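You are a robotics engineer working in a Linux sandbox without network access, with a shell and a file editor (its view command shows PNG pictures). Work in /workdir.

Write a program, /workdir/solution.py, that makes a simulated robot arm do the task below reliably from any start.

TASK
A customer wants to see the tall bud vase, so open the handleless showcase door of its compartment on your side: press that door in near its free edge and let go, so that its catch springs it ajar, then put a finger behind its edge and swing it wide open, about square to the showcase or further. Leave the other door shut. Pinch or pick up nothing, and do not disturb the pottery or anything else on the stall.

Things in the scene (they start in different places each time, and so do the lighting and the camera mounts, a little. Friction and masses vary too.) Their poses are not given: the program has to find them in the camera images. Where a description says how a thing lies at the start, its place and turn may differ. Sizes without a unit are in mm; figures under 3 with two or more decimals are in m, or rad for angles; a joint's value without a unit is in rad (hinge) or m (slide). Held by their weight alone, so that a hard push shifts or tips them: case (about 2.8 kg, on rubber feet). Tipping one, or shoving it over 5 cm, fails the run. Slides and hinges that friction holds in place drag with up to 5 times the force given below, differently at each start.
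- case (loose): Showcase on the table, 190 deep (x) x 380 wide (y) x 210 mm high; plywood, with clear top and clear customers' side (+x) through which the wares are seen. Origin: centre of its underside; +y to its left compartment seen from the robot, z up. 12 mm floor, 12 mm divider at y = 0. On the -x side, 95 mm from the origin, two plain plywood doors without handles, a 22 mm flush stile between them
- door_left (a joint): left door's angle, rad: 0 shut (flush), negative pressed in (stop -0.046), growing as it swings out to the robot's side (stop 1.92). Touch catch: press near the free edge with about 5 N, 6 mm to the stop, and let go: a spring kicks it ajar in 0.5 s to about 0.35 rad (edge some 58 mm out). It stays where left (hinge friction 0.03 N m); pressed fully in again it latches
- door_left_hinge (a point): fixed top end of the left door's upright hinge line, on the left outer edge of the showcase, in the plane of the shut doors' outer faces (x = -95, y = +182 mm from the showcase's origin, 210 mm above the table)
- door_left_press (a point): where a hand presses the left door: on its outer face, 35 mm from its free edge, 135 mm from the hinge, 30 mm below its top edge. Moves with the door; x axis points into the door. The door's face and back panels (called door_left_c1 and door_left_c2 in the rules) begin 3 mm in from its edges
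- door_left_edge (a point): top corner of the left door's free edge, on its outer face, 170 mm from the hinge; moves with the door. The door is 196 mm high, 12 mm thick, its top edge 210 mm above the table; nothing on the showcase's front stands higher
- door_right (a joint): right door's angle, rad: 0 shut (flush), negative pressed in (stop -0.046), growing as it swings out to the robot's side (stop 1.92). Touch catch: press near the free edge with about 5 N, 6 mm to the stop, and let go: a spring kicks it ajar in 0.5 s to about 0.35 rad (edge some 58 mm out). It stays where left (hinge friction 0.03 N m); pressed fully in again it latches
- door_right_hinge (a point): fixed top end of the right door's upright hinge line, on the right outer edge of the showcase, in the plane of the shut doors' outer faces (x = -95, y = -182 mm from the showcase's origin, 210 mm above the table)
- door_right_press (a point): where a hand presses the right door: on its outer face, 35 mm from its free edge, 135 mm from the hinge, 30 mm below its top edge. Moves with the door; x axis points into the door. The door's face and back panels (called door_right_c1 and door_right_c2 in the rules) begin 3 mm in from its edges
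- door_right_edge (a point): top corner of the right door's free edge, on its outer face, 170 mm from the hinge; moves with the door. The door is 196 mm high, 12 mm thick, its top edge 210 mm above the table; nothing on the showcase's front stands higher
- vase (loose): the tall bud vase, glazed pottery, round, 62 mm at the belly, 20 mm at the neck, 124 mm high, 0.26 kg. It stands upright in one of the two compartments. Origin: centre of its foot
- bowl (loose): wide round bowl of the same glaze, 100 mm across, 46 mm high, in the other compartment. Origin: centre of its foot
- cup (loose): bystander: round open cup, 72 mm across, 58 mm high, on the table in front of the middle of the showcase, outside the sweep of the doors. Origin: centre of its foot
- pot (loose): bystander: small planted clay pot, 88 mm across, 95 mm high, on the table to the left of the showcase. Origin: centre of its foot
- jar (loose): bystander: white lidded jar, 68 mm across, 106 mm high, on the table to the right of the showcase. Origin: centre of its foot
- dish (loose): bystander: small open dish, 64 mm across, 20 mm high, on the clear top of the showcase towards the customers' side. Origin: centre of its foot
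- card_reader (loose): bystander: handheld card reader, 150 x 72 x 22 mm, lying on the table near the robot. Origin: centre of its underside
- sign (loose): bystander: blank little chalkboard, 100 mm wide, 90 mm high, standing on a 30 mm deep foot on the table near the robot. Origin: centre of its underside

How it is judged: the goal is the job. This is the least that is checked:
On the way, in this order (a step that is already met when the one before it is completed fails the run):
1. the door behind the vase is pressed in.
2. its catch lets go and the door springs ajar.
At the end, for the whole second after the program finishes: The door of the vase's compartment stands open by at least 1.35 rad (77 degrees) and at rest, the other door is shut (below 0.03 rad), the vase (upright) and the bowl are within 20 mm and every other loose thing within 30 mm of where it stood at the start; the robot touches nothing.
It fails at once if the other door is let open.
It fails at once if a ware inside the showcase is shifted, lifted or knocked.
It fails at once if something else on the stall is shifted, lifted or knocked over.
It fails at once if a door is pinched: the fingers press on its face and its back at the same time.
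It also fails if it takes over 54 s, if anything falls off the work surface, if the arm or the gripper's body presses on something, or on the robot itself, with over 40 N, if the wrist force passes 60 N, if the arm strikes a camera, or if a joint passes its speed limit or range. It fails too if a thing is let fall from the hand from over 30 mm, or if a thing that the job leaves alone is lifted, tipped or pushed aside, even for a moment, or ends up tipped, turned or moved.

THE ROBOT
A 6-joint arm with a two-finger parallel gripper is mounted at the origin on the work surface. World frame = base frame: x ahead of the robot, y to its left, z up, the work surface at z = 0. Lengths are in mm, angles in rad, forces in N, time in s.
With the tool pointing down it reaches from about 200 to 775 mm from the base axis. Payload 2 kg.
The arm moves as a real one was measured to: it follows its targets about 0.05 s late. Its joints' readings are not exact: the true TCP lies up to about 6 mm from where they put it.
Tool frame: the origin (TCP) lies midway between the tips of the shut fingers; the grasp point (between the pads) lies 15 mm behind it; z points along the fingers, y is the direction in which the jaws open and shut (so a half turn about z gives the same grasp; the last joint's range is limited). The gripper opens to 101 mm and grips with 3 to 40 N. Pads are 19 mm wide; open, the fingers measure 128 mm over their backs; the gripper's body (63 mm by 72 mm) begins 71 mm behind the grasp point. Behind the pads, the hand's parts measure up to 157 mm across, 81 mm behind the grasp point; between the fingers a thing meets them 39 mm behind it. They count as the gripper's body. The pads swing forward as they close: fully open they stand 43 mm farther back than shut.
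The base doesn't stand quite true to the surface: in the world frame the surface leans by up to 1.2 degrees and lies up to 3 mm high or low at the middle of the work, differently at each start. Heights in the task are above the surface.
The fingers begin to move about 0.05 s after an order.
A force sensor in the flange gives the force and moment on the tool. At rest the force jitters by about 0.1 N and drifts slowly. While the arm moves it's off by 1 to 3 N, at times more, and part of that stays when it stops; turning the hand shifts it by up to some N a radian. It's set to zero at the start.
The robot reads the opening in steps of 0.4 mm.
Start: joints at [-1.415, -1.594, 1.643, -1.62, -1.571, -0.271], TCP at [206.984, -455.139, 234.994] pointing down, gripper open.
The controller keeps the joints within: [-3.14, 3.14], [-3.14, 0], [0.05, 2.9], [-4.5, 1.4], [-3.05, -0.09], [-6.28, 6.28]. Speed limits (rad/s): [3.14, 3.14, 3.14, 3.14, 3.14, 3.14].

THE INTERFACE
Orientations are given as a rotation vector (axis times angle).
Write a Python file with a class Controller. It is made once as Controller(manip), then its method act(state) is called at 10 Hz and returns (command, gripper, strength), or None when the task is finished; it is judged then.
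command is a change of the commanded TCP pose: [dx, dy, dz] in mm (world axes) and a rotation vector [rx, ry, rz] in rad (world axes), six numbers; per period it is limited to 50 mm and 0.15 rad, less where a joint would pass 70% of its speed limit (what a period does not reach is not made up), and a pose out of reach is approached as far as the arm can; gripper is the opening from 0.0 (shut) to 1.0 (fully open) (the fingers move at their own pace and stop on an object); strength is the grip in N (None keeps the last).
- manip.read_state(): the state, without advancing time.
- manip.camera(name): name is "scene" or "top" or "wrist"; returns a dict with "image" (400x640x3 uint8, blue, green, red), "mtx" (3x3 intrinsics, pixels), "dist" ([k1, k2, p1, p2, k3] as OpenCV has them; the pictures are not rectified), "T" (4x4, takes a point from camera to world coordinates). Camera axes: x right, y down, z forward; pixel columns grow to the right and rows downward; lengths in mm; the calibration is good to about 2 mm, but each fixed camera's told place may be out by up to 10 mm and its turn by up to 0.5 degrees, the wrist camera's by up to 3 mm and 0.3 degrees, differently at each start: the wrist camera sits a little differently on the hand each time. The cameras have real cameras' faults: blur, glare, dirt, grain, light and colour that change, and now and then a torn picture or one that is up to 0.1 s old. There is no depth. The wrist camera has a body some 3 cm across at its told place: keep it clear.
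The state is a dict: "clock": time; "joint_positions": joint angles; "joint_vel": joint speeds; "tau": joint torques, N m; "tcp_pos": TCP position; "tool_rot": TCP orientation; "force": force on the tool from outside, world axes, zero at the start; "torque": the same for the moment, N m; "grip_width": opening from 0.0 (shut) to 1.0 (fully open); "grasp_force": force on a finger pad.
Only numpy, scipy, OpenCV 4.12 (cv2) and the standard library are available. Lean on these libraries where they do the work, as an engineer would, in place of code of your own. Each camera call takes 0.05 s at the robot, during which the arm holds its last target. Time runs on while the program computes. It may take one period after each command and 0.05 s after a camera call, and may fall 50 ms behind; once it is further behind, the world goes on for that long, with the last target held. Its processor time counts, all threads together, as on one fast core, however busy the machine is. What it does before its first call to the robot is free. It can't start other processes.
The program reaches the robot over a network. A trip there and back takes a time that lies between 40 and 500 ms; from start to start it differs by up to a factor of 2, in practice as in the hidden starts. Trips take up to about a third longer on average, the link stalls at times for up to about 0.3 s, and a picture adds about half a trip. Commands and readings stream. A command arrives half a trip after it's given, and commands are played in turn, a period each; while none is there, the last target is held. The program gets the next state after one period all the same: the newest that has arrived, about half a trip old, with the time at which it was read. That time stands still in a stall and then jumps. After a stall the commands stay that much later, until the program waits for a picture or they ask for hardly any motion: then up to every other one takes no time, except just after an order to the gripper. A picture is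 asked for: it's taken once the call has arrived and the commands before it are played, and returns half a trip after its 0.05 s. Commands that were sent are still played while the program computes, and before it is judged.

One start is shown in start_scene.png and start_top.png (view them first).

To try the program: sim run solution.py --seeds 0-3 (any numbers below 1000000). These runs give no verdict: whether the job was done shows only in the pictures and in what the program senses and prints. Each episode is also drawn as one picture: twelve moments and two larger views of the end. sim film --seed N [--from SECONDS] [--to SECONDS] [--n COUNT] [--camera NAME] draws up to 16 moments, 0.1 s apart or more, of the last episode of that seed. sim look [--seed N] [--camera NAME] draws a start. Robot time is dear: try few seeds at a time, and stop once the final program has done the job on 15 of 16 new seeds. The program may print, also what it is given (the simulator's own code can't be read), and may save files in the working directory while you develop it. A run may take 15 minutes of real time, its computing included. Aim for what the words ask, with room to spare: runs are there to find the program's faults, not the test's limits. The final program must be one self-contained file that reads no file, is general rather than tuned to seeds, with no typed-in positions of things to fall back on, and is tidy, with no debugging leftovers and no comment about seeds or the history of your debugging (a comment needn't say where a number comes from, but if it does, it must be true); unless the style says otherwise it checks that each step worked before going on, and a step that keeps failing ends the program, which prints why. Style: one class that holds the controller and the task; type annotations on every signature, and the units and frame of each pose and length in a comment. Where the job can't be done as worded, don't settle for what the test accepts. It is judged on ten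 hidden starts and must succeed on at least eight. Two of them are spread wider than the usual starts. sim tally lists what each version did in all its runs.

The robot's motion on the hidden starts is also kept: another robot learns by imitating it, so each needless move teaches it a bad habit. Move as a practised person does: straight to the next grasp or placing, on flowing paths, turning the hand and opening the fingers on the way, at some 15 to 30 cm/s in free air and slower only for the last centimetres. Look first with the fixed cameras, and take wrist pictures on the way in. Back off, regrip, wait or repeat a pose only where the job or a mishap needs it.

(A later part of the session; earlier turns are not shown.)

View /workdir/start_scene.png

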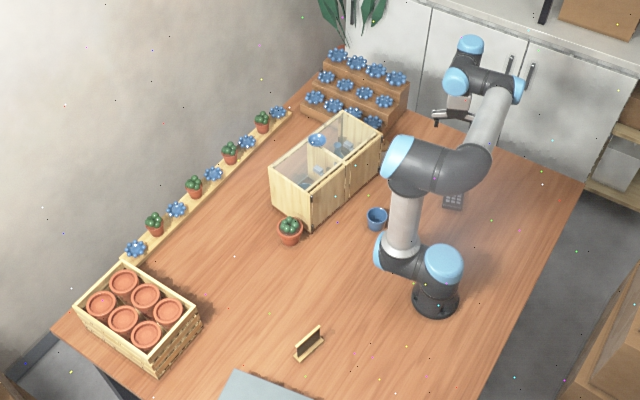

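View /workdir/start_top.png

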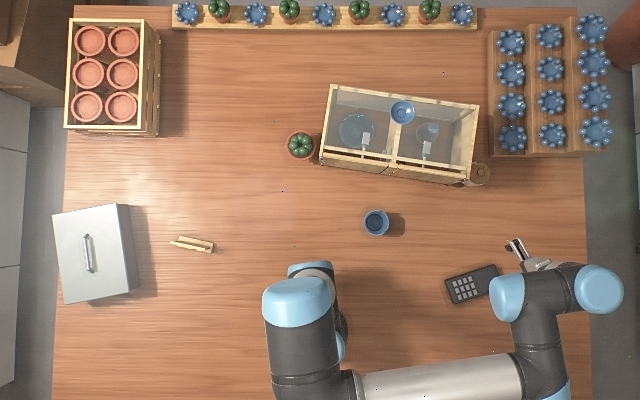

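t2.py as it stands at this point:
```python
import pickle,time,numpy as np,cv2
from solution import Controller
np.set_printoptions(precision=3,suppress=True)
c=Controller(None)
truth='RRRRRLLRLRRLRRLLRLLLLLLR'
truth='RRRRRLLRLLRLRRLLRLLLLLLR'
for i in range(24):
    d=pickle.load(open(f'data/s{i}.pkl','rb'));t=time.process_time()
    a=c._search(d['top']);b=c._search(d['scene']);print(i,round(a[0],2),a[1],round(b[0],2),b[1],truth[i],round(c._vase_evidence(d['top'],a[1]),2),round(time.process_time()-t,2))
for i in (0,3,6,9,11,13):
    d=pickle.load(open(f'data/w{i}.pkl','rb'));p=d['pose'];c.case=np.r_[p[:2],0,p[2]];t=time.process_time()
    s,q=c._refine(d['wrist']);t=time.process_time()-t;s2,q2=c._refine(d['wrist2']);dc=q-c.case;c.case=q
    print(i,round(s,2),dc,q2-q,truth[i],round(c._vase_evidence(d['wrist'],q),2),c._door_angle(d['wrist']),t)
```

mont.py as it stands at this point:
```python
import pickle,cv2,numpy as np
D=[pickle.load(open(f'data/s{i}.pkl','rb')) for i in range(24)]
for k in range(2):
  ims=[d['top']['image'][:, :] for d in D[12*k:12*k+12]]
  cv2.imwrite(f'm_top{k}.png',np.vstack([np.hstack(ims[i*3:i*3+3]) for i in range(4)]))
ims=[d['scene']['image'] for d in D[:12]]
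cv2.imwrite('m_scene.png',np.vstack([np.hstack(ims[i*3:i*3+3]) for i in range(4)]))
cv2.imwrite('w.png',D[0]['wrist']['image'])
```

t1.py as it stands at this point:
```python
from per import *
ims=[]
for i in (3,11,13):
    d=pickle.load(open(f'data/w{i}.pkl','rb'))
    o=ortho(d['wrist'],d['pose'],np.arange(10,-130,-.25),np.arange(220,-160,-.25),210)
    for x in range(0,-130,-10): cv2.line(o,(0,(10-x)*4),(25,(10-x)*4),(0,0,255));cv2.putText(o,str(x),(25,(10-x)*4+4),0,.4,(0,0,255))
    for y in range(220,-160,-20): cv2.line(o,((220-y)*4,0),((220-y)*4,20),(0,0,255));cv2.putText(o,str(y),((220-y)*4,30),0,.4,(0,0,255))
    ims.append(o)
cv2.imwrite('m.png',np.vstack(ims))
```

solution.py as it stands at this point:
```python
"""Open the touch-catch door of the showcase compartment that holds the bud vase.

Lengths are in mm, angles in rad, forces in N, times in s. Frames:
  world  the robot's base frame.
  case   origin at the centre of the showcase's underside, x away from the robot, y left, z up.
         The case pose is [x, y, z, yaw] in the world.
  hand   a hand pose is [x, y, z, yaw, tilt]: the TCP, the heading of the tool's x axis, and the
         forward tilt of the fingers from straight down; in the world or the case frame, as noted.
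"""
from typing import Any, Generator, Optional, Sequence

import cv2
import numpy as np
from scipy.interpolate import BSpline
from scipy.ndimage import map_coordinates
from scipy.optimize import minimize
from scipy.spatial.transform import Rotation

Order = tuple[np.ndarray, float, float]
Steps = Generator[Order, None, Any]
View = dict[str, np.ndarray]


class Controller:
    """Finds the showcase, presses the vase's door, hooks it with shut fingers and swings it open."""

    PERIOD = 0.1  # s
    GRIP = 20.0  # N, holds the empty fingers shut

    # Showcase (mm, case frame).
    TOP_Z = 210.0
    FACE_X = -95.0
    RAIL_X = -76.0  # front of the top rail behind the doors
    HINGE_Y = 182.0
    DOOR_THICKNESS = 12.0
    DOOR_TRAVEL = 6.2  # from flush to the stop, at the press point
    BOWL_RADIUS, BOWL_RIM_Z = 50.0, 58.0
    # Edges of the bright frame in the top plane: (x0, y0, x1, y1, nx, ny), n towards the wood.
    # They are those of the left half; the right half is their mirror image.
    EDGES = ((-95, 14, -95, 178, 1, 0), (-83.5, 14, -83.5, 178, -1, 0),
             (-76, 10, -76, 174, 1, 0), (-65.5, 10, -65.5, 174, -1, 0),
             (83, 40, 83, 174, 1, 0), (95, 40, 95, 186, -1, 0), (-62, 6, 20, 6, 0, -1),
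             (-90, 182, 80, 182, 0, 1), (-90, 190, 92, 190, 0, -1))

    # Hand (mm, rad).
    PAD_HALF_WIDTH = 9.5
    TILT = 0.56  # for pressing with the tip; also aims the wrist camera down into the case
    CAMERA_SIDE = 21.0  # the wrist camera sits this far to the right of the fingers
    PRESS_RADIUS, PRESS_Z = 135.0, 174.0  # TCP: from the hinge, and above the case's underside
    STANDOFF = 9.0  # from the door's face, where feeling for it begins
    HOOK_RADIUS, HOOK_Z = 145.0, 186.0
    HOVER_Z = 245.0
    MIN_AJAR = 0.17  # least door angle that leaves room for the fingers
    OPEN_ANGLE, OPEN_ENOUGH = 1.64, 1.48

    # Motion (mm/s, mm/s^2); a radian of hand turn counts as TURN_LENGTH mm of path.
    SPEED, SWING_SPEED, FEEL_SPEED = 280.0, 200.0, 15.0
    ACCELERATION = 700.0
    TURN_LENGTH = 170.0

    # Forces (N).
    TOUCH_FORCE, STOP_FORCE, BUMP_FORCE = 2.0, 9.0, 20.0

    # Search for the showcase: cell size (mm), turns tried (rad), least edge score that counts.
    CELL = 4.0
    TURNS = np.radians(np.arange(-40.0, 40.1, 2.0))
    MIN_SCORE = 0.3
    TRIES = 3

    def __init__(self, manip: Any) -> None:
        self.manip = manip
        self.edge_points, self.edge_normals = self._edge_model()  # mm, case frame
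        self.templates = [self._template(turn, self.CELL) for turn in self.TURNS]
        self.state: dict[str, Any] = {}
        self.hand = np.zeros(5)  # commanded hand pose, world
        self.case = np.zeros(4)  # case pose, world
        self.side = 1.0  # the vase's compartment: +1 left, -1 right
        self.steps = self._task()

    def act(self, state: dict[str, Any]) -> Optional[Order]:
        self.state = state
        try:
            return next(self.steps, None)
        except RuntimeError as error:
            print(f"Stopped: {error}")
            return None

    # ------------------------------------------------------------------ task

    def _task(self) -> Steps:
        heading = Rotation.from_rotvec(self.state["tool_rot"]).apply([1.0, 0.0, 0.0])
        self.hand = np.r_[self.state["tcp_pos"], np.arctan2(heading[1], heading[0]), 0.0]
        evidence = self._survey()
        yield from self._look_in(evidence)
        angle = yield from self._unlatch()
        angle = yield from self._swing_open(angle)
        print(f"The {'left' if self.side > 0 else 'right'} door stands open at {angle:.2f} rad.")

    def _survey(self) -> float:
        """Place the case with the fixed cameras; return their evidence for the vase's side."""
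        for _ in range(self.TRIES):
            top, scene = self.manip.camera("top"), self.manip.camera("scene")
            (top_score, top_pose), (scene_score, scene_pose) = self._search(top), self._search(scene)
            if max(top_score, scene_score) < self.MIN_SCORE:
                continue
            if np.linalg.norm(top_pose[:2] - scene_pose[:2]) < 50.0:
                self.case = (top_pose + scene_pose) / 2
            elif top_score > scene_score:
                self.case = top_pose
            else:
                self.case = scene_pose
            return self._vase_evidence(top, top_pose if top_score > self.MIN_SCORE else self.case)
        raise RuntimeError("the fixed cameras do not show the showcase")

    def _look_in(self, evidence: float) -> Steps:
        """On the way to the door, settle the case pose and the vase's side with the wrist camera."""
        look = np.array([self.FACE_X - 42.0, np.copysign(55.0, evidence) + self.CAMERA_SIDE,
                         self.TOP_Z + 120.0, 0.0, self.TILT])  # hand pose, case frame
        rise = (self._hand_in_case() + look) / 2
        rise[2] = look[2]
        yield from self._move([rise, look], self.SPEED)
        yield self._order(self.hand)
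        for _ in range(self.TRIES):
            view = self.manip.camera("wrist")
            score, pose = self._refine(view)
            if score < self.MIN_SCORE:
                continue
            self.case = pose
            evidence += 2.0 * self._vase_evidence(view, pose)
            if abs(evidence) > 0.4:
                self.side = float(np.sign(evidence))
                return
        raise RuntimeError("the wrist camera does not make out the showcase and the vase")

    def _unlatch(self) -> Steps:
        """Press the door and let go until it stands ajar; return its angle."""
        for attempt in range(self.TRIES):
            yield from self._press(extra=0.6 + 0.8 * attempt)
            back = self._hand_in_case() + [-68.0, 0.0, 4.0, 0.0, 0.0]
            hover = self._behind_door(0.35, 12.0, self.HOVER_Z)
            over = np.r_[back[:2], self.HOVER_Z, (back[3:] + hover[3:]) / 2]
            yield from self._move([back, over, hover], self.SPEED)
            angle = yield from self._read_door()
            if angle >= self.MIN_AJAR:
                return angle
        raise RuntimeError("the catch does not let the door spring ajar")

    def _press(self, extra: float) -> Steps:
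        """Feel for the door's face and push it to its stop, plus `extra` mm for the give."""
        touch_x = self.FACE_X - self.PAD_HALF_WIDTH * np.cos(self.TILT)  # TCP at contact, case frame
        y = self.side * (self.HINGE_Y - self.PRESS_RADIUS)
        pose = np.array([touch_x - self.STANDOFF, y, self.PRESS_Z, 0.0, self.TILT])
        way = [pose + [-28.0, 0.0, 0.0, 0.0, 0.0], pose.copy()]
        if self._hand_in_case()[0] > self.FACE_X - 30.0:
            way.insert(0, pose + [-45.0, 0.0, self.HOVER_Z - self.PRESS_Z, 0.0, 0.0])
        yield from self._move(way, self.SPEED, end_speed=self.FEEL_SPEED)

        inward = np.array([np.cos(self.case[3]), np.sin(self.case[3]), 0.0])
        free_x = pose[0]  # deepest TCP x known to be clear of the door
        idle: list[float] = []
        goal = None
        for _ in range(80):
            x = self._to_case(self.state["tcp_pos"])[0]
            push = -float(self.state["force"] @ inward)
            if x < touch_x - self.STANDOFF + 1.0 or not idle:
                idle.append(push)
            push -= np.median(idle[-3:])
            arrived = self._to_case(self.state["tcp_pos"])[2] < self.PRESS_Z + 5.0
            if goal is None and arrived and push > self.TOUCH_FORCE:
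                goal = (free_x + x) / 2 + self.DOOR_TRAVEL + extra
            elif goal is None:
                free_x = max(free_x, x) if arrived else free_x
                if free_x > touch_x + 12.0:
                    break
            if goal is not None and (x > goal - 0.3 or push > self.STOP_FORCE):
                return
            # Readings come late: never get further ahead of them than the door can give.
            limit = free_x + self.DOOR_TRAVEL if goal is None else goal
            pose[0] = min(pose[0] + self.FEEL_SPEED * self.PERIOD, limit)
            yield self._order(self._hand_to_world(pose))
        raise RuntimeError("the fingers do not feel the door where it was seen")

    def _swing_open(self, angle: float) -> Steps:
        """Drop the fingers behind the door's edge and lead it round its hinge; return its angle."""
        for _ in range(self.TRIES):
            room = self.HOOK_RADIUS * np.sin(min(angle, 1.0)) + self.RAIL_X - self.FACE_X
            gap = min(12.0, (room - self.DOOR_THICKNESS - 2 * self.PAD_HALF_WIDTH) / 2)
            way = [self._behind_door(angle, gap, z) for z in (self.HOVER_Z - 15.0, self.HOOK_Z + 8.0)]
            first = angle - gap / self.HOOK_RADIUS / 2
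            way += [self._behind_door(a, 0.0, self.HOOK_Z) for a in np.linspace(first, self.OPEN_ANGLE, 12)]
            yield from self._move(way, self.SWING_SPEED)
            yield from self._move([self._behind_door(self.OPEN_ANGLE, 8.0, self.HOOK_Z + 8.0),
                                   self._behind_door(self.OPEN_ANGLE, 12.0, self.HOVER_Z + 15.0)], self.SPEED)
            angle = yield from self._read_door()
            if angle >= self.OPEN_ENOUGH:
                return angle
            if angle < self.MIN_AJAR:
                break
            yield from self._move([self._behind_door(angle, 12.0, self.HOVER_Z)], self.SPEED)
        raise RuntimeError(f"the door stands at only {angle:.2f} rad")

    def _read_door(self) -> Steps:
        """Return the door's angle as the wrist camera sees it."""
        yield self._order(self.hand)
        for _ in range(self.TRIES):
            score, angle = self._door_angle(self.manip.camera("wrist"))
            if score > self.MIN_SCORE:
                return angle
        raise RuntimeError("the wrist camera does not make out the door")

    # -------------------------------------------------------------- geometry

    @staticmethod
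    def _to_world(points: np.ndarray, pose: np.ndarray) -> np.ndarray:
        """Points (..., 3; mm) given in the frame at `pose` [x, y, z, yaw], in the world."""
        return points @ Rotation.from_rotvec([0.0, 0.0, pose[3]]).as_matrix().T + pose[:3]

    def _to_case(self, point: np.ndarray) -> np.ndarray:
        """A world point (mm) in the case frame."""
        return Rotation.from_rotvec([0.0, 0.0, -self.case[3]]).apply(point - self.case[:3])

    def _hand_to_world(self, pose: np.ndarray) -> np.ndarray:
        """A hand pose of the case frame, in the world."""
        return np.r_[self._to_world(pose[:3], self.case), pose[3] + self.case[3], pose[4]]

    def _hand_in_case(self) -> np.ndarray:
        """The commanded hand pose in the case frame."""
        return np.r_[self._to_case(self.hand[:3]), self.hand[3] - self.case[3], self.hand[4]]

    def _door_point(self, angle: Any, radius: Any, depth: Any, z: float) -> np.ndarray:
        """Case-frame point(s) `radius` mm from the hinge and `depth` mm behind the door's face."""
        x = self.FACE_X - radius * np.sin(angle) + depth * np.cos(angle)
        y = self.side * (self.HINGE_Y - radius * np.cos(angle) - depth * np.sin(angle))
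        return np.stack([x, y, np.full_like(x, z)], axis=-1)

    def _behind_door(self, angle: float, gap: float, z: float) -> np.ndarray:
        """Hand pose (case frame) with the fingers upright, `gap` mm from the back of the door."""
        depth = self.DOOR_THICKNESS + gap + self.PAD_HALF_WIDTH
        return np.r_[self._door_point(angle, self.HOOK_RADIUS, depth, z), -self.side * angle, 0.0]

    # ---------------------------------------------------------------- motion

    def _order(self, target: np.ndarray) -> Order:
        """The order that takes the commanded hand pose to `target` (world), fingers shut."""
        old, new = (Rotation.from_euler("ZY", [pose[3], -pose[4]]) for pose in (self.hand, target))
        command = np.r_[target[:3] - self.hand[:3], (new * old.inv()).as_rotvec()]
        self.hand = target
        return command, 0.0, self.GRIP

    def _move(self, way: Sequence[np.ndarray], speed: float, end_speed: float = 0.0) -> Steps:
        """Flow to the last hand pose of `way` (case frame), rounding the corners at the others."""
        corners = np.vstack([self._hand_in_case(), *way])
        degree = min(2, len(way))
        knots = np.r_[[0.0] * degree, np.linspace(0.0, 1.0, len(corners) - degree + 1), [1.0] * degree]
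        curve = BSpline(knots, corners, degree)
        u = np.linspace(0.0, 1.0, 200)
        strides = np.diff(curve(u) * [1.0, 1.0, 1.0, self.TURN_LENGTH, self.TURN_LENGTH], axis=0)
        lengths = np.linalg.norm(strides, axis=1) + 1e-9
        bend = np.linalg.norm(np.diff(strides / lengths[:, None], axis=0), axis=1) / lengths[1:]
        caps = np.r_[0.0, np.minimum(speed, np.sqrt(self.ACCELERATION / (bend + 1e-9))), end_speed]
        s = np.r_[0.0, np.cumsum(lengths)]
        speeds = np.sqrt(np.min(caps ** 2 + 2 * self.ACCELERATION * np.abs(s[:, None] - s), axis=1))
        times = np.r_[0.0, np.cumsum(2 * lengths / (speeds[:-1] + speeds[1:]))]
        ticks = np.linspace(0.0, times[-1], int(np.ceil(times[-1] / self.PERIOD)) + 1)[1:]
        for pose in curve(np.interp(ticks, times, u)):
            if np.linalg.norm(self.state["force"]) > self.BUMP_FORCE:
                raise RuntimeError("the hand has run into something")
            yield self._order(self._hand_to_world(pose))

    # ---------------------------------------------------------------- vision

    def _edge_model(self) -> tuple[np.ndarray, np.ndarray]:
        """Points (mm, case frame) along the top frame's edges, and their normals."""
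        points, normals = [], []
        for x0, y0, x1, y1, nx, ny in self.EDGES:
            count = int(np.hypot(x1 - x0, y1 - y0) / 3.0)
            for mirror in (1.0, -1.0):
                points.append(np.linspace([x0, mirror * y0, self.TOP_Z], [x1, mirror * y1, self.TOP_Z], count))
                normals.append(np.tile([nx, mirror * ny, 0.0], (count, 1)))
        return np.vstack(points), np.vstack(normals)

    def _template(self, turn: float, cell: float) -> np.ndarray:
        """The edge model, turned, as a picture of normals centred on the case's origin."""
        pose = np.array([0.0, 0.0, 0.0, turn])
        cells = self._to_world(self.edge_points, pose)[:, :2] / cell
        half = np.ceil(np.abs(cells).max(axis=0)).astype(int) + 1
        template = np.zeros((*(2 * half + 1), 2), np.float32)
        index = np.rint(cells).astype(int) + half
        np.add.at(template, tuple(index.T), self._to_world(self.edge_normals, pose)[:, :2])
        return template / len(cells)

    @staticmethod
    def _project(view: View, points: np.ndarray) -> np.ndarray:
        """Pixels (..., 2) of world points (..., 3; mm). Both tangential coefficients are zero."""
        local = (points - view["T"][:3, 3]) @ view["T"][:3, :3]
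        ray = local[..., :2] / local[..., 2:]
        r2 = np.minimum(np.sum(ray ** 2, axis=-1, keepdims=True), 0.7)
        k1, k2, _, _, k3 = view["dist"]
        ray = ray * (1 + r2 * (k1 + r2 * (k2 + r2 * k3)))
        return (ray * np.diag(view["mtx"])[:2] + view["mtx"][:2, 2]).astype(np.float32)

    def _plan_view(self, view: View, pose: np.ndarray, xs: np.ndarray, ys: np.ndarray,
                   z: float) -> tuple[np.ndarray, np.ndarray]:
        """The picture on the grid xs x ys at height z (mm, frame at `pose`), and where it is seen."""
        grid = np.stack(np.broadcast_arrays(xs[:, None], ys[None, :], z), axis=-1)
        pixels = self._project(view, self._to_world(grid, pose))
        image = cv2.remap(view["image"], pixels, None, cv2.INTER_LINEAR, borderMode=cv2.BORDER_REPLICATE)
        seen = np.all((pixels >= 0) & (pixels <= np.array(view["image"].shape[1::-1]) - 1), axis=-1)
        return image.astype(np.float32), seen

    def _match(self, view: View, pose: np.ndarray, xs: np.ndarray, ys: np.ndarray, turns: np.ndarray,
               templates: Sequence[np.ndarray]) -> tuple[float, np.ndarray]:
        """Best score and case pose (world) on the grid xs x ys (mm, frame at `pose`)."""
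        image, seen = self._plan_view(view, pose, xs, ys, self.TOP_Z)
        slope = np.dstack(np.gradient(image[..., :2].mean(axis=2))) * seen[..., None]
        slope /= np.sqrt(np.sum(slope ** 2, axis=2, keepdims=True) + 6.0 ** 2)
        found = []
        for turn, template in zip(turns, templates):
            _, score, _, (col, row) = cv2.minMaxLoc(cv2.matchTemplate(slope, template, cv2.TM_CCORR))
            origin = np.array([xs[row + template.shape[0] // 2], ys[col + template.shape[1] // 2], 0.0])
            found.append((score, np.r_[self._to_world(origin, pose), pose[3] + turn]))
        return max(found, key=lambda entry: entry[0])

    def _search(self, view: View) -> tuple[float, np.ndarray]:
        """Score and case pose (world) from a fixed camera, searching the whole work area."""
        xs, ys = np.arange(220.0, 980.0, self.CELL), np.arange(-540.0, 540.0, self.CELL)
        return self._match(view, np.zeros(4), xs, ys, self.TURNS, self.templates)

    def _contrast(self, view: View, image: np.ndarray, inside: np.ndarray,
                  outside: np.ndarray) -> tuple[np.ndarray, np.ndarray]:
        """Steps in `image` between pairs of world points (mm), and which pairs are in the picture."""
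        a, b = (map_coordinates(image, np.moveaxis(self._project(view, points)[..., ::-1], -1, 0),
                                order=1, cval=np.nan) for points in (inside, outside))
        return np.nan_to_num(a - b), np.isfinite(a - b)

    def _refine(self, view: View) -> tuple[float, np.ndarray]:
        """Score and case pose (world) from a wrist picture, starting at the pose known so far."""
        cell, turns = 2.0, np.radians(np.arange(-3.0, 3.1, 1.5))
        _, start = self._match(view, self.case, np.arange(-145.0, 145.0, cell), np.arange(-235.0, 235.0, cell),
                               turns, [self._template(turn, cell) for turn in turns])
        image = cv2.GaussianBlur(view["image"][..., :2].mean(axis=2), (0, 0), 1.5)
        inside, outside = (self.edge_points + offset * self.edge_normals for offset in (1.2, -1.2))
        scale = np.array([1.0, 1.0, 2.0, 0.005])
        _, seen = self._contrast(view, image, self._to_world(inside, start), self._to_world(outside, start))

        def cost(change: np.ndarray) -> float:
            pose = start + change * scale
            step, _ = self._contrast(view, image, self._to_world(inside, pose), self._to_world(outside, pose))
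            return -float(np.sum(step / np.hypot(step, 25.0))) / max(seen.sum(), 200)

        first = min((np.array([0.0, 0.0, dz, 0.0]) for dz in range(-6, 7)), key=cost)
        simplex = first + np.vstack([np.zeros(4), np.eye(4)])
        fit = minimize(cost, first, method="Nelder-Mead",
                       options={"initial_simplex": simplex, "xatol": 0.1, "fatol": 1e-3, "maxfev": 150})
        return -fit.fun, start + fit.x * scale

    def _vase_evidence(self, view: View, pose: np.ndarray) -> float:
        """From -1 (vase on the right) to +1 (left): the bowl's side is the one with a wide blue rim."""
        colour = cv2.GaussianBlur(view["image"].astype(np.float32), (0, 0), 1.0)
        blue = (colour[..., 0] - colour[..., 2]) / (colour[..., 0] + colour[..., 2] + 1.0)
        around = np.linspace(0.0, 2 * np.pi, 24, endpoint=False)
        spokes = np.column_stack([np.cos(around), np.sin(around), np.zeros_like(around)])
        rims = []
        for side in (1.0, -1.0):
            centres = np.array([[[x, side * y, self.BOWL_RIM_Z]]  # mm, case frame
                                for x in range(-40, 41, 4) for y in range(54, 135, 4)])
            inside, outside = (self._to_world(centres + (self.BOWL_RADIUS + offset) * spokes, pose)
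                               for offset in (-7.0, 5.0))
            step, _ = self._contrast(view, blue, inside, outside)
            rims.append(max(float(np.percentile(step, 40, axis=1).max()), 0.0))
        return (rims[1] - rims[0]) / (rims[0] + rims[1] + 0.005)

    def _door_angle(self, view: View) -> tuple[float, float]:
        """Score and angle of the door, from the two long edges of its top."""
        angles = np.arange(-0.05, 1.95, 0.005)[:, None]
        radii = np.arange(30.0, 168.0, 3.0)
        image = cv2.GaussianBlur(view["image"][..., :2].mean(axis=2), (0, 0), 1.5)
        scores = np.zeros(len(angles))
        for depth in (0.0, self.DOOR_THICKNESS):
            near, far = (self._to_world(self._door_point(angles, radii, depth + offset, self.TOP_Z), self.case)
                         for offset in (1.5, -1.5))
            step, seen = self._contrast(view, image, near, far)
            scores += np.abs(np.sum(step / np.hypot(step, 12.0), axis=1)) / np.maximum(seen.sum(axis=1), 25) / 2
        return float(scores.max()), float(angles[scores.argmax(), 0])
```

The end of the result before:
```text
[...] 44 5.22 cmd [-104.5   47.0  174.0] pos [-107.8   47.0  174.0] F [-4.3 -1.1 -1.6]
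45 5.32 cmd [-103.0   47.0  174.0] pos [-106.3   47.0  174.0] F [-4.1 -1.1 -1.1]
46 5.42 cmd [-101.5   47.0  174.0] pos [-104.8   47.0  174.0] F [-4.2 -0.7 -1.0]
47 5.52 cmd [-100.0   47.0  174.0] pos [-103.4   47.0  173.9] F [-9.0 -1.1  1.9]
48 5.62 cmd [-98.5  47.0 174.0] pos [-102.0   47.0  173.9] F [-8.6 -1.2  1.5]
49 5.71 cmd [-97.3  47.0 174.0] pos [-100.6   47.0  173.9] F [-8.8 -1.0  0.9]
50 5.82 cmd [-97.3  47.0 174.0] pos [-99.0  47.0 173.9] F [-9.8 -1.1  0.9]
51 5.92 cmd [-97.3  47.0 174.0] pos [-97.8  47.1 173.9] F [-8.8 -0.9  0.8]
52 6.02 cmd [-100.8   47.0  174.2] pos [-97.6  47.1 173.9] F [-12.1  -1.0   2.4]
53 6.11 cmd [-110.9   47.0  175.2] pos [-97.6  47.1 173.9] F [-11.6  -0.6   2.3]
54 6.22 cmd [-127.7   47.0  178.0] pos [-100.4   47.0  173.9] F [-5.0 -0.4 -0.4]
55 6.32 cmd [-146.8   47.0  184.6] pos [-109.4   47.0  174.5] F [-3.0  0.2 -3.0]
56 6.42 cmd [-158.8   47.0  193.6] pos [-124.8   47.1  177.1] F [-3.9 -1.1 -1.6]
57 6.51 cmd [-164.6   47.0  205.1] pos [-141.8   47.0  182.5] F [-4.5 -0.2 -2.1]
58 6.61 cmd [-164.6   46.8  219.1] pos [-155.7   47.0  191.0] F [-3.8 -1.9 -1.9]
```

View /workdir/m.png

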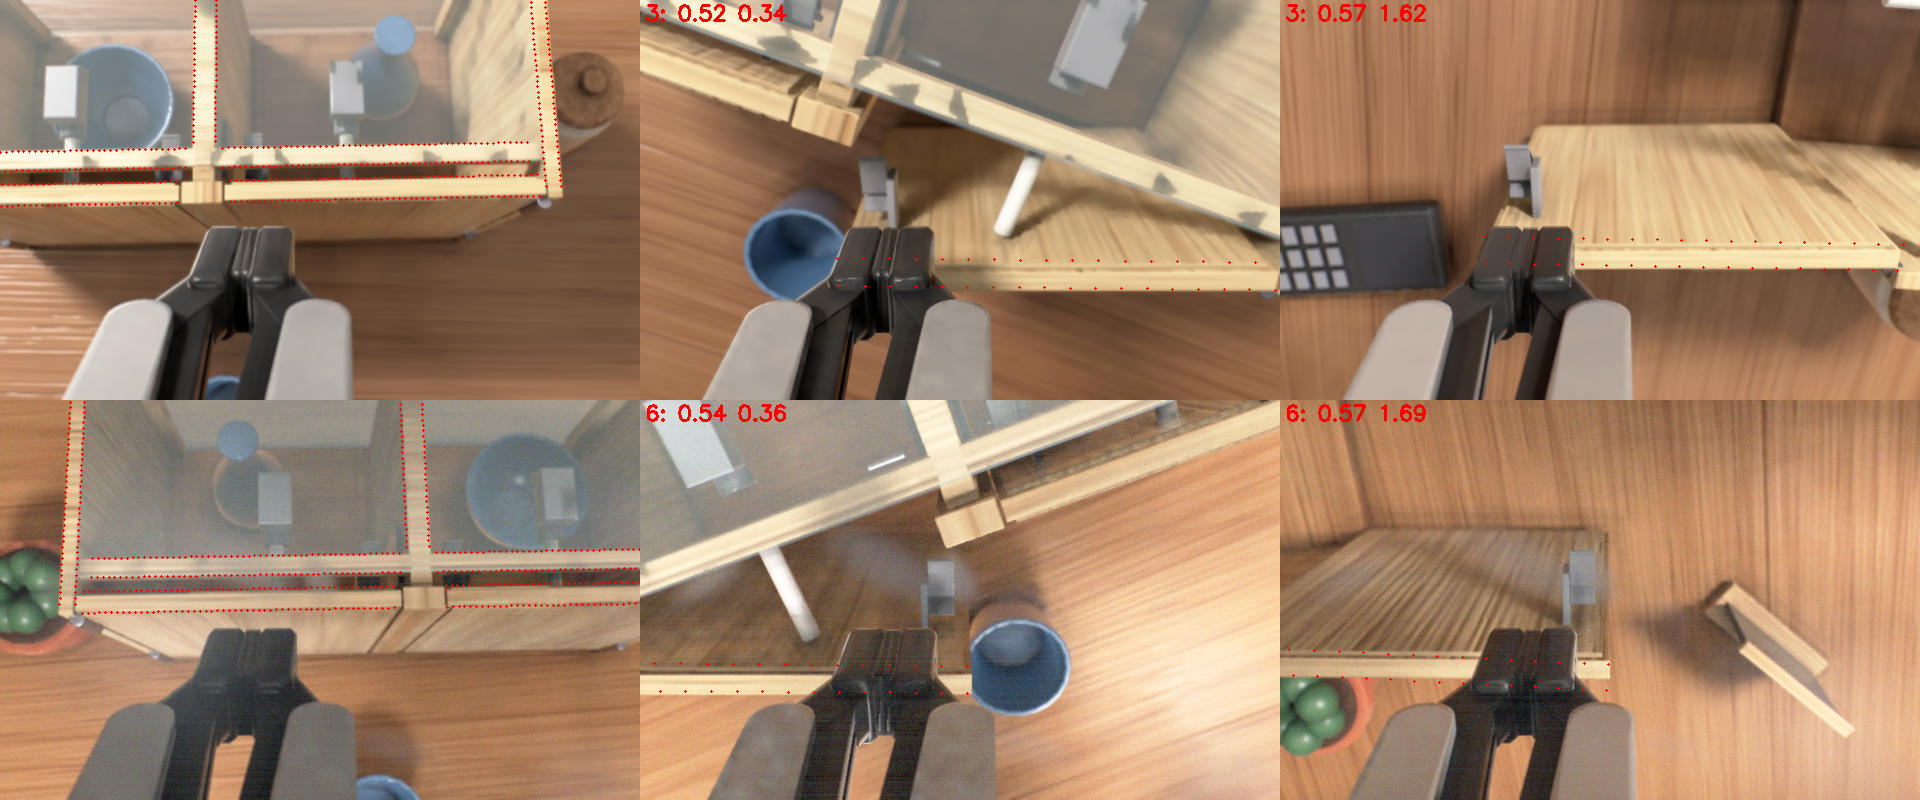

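```bash
cd /workdir; cat solution.py devtail.py > probe.py; cat >> probe.py <<'E'
    def down(s,p,zmin):
        yield from s._move([p],200.)
        for _ in range(4): yield s._order(s.hand)
        f0=s.state['force'][2];p=p.copy()
        while p[2]>zmin and s.state['force'][2]-f0<3:
            p[2]-=.7;yield s._order(s._hand_to_world(p))
        print('touch',np.round(s._to_case(s.state['tcp_pos']),1),s.state['force'][2]-f0)
        p[2]=245;yield from s._move([p],200.)
    def _look_in(s,e):
        yield from super()._look_in(e)
        yield from s.down(np.array([-85.,0,222,0,0]),198)
    def _swing_open(s,a):
        yield from s.down(s._behind_door(a,6.,195.),160)
        return a
E
for s in 11 3 9; do sim run probe.py --seeds $s; rm data/g_*; done
```

```text
seed 11: ran (16.27 s, 0.22 s of it while the program computed)
  peaks (forces smoothed over 0.04 s; joint_speed as a share of its limit): {'wrist_N': 12.19, 'joint_speed': 0.53}
  printed:
    evid 0.18
    refine 0.84 [ 6.1783e+02 -2.9600e+00 -1.0300e+01 -2.3000e-01] [  9.83   3.04 -10.3    0.02]
    evid 0.33
    touch [-85.  -0. 216.] 5.235325560956681
    door [0.596 0.37 ] t 10.775
    touch [-121.7   36.8  180.8] 4.200110987153461
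    The left door stands open at 0.37 rad.
seed 11 drawn, picture: /workdir/pics/film_35_11.png
1 run
seed 3: ran (16.32 s, 0.21 s of it while the program computed)
  peaks (forces smoothed over 0.04 s; joint_speed as a share of its limit): {'wrist_N': 13.79, 'joint_speed': 0.5}
  printed:
    evid -0.27
    refine 0.86 [ 6.3412e+02  1.2500e+01 -5.0600e+00  5.0000e-02] [-3.88  6.5  -5.06  0.02]
    evid -0.48
    touch [-85.   -0.  212.6] 7.780293478117625
    door [0.516 0.34 ] t 10.6667
    touch [-117.3  -36.1  179.2] 4.240454955359207
    The right door stands open at 0.34 rad.
seed 3 drawn, picture: /workdir/pics/film_36_3.png
1 run
seed 9: ran (8.3 s, 0.23 s of it while the program computed)
  peaks (forces smoothed over 0.04 s; joint_speed as a share of its limit): {'wrist_N': 18.03, 'joint_speed': 0.21}
  printed:
    evid 0.59
    refine 0.85 [ 6.2331e+02 -1.4500e+01 -5.6800e+00  1.5000e-01] [-0.69 -4.5  -5.68  0.01]
    evid 0.27
    touch [-8.500e+01 -1.000e-01  2.115e+02] 10.98020170542182
    Stopped: the hand has run into something
seed 9 drawn, picture: /workdir/pics/film_37_9.png
1 run
```

```bash
cd /workdir; python3 - <<'E'
s=open('solution.py').read()
def rep(a,b):
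    global s
    assert s.count(a)==1,a
    s=s.replace(a,b)
rep("135.0, 174.0","135.0, 177.0")
rep("HOOK_RADIUS, HOOK_Z = 145.0, 186.0","HOOK_RADIUS, HOOK_Z = 145.0, 193.0  # TCP: stays above the catch's keeper on the door's back")
rep("HOVER_Z = 245.0","HOVER_Z = 245.0  # TCP: clear of the door's top")
rep("2.0, 9.0, 20.0","2.6, 9.0, 15.0")
rep("extra=0.6 + 0.8 * attempt","extra=0.3 + 0.8 * attempt")
rep("280.0, 200.0, 15.0","280.0, 220.0, 14.0")
a=s.index("        inward = np.array");b=s.index("    def _swing_open")
s=s[:a]+'''        inward = np.array([np.cos(self.case[3]), np.sin(self.case[3]), 0.0])
        free_x = pose[0] - 2.0  # deepest TCP x read while clear of the door
        idle: list[float] = []  # what the sensor showed while clear of it
        goal: Optional[float] = None  # TCP x with the door at its stop
        for _ in range(80):
            x, _, z = self._to_case(self.state["tcp_pos"])
            push = -float(self.state["force"] @ inward)
            if z < self.PRESS_Z + 3.0:
                load = push - np.median(idle[-5:]) if len(idle) >= 2 else 0.0
                if load < self.TOUCH_FORCE:
                    idle.append(push)
                    free_x, goal = max(free_x, x), None
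                elif goal is None:
                    slack = min(0.7, (x - free_x) / 2)
                    goal = np.clip(touch_x, free_x + slack, x - slack) + self.DOOR_TRAVEL + extra
                if goal is not None and (x > goal - 0.3 or load > self.STOP_FORCE):
                    return
            if free_x > touch_x + 10.0:
                break
            # Readings come late: never get further ahead of them than the door can give.
            limit = max(free_x + self.DOOR_TRAVEL, pose[0]) if goal is None else goal
            pose[0] = min(pose[0] + self.FEEL_SPEED * self.PERIOD, limit)
            yield self._order(self._hand_to_world(pose))
        raise RuntimeError("the fingers do not feel the door where it was seen")

'''+s[b:]
rep('''        for pose in curve(np.interp(ticks, times, u)):
            if np.linalg.norm(self.state["force"]) > self.BUMP_FORCE:''','''        force_limit = np.linalg.norm(self.state["force"]) + self.BUMP_FORCE
        for pose in curve(np.interp(ticks, times, u)):
            if np.linalg.norm(self.state["force"]) > force_limit:''')
a=s.index("    def _door_angle")
s=s[:a]+'''    def _door_angle(self, view: View) -> tuple[float, float]:
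        """Score and angle of the door, from the two long edges of its top."""
        angles = np.arange(-0.08, 1.98, 0.01)[:, None, None]
        shifts = np.arange(-6.0, 6.1, 1.0)[:, None]  # mm across the door, for the camera's errors
        radii = np.arange(30.0, 168.0, 4.0)
        image = cv2.GaussianBlur(view["image"][..., :2].mean(axis=2), (0, 0), 1.5)
        scores = np.zeros((len(angles), len(shifts)))
        for depth in (0.0, self.DOOR_THICKNESS):
            near, far = (self._to_world(self._door_point(angles, radii, depth + shifts + offset, self.TOP_Z),
                                        self.case) for offset in (1.5, -1.5))
            step, seen = self._contrast(view, image, near, far)
            scores += np.abs(np.sum(step / np.hypot(step, 12.0), axis=2)) / np.maximum(seen.sum(axis=2), 20) / 2
        row, col = np.unravel_index(scores.argmax(), scores.shape)
        return float(scores[row, col]), angles[row].item() - shifts[col].item() / self.HOOK_RADIUS
'''
open('solution.py','w').write(s)
E
cat > t4.py <<'E'
import pickle,numpy as np,cv2,glob
from solution import Controller
np.set_printoptions(precision=2,suppress=True,linewidth=200)
c=Controller(None);truth='RRRRRLLRLLRLRRLLRLLLLLLR';S=[]
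for i in range(24):
    d=pickle.load(open(f'data/s{i}.pkl','rb'));S.append((d['top'],c._search(d['top'])[1],truth[i]))
for i in (0,3,6,9,11,13):
    d=pickle.load(open(f'data/w{i}.pkl','rb'));p=d['pose'];c.case=np.r_[p[:2],0,p[2]];S.append((d['wrist'],c._refine(d['wrist'])[1],truth[i]))
def ev(view,pose,offs,pc,mode,bl):
    colour = cv2.GaussianBlur(view["image"].astype(np.float32), (0, 0), bl)
    blue = (colour[..., 0] - colour[..., 2]) / (colour[..., 0] + colour[..., 2] + 1.0)
    if mode: blue = (colour[..., 1] - colour[..., 2]) / (colour[..., 1] + colour[..., 2] + 1.0)
    around = np.linspace(0.0, 2 * np.pi, 24, endpoint=False)
    spokes = np.column_stack([np.cos(around), np.sin(around), np.zeros_like(around)]);r=[]
    for side in (1,-1):
        centres = np.array([[[x, side * y, 58]] for x in range(-40, 41, 4) for y in range(54, 135, 4)])
        i,o=(c._to_world(centres+(50+f)*spokes,pose) for f in offs)
        r.append(max(np.percentile(c._contrast(view,blue,i,o)[0],pc,axis=1).max(),0))
    return (r[1]-r[0])/(r[0]+r[1]+.003)
for mode in (0,1):
 for offs in ((-7,5),(-5,4),(-8,2)):
  for pc in (30,40,50):
    e=np.array([ev(v,p,offs,pc,mode,1.)*(1 if t=='L' else -1) for v,p,t in S]);print(mode,offs,pc,np.sort(e[:24])[:4],round(e[:24].mean(),2),e[24:])
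E
python3 t4.py
```

```text
0 (-7, 5) 30 [0.28 0.41 0.42 0.44] 0.59 [0.52 0.72 0.69 0.3  0.53 0.55]
0 (-7, 5) 40 [0.19 0.23 0.24 0.27] 0.46 [0.45 0.57 0.6  0.26 0.38 0.55]
0 (-7, 5) 50 [0.06 0.1  0.15 0.22] 0.36 [0.37 0.54 0.55 0.23 0.22 0.45]
0 (-5, 4) 30 [0.29 0.43 0.43 0.48] 0.6 [0.71 0.72 0.79 0.53 0.6  0.72]
0 (-5, 4) 40 [0.19 0.2  0.26 0.27] 0.48 [0.52 0.67 0.68 0.47 0.47 0.65]
0 (-5, 4) 50 [0.03 0.09 0.15 0.22] 0.37 [0.43 0.64 0.61 0.44 0.34 0.53]
0 (-8, 2) 30 [0.34 0.38 0.39 0.42] 0.58 [ 0.73  0.75  0.68 -0.01  0.33  0.68]
0 (-8, 2) 40 [0.17 0.25 0.25 0.25] 0.46 [0.54 0.64 0.65 0.15 0.35 0.6 ]
0 (-8, 2) 50 [0.11 0.13 0.15 0.22] 0.37 [0.38 0.63 0.58 0.24 0.29 0.41]
1 (-7, 5) 30 [0.28 0.37 0.39 0.48] 0.58 [0.57 0.59 0.62 0.39 0.57 0.53]
1 (-7, 5) 40 [0.19 0.25 0.27 0.32] 0.48 [0.47 0.53 0.58 0.4  0.42 0.46]
1 (-7, 5) 50 [0.07 0.11 0.17 0.19] 0.38 [0.38 0.52 0.53 0.39 0.23 0.38]
1 (-5, 4) 30 [0.28 0.39 0.42 0.47] 0.58 [0.64 0.72 0.69 0.59 0.54 0.64]
1 (-5, 4) 40 [0.21 0.24 0.24 0.34] 0.49 [0.53 0.63 0.63 0.57 0.56 0.51]
1 (-5, 4) 50 [0.09 0.1  0.17 0.19] 0.38 [0.41 0.62 0.54 0.51 0.32 0.51]
1 (-8, 2) 30 [0.27 0.28 0.36 0.42] 0.56 [ 0.69  0.82  0.67 -0.    0.32  0.52]
1 (-8, 2) 40 [0.26 0.27 0.32 0.33] 0.48 [0.46 0.61 0.6  0.16 0.32 0.44]
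1 (-8, 2) 50 [0.02 0.16 0.18 0.18] 0.37 [0.38 0.54 0.52 0.22 0.27 0.34]
```

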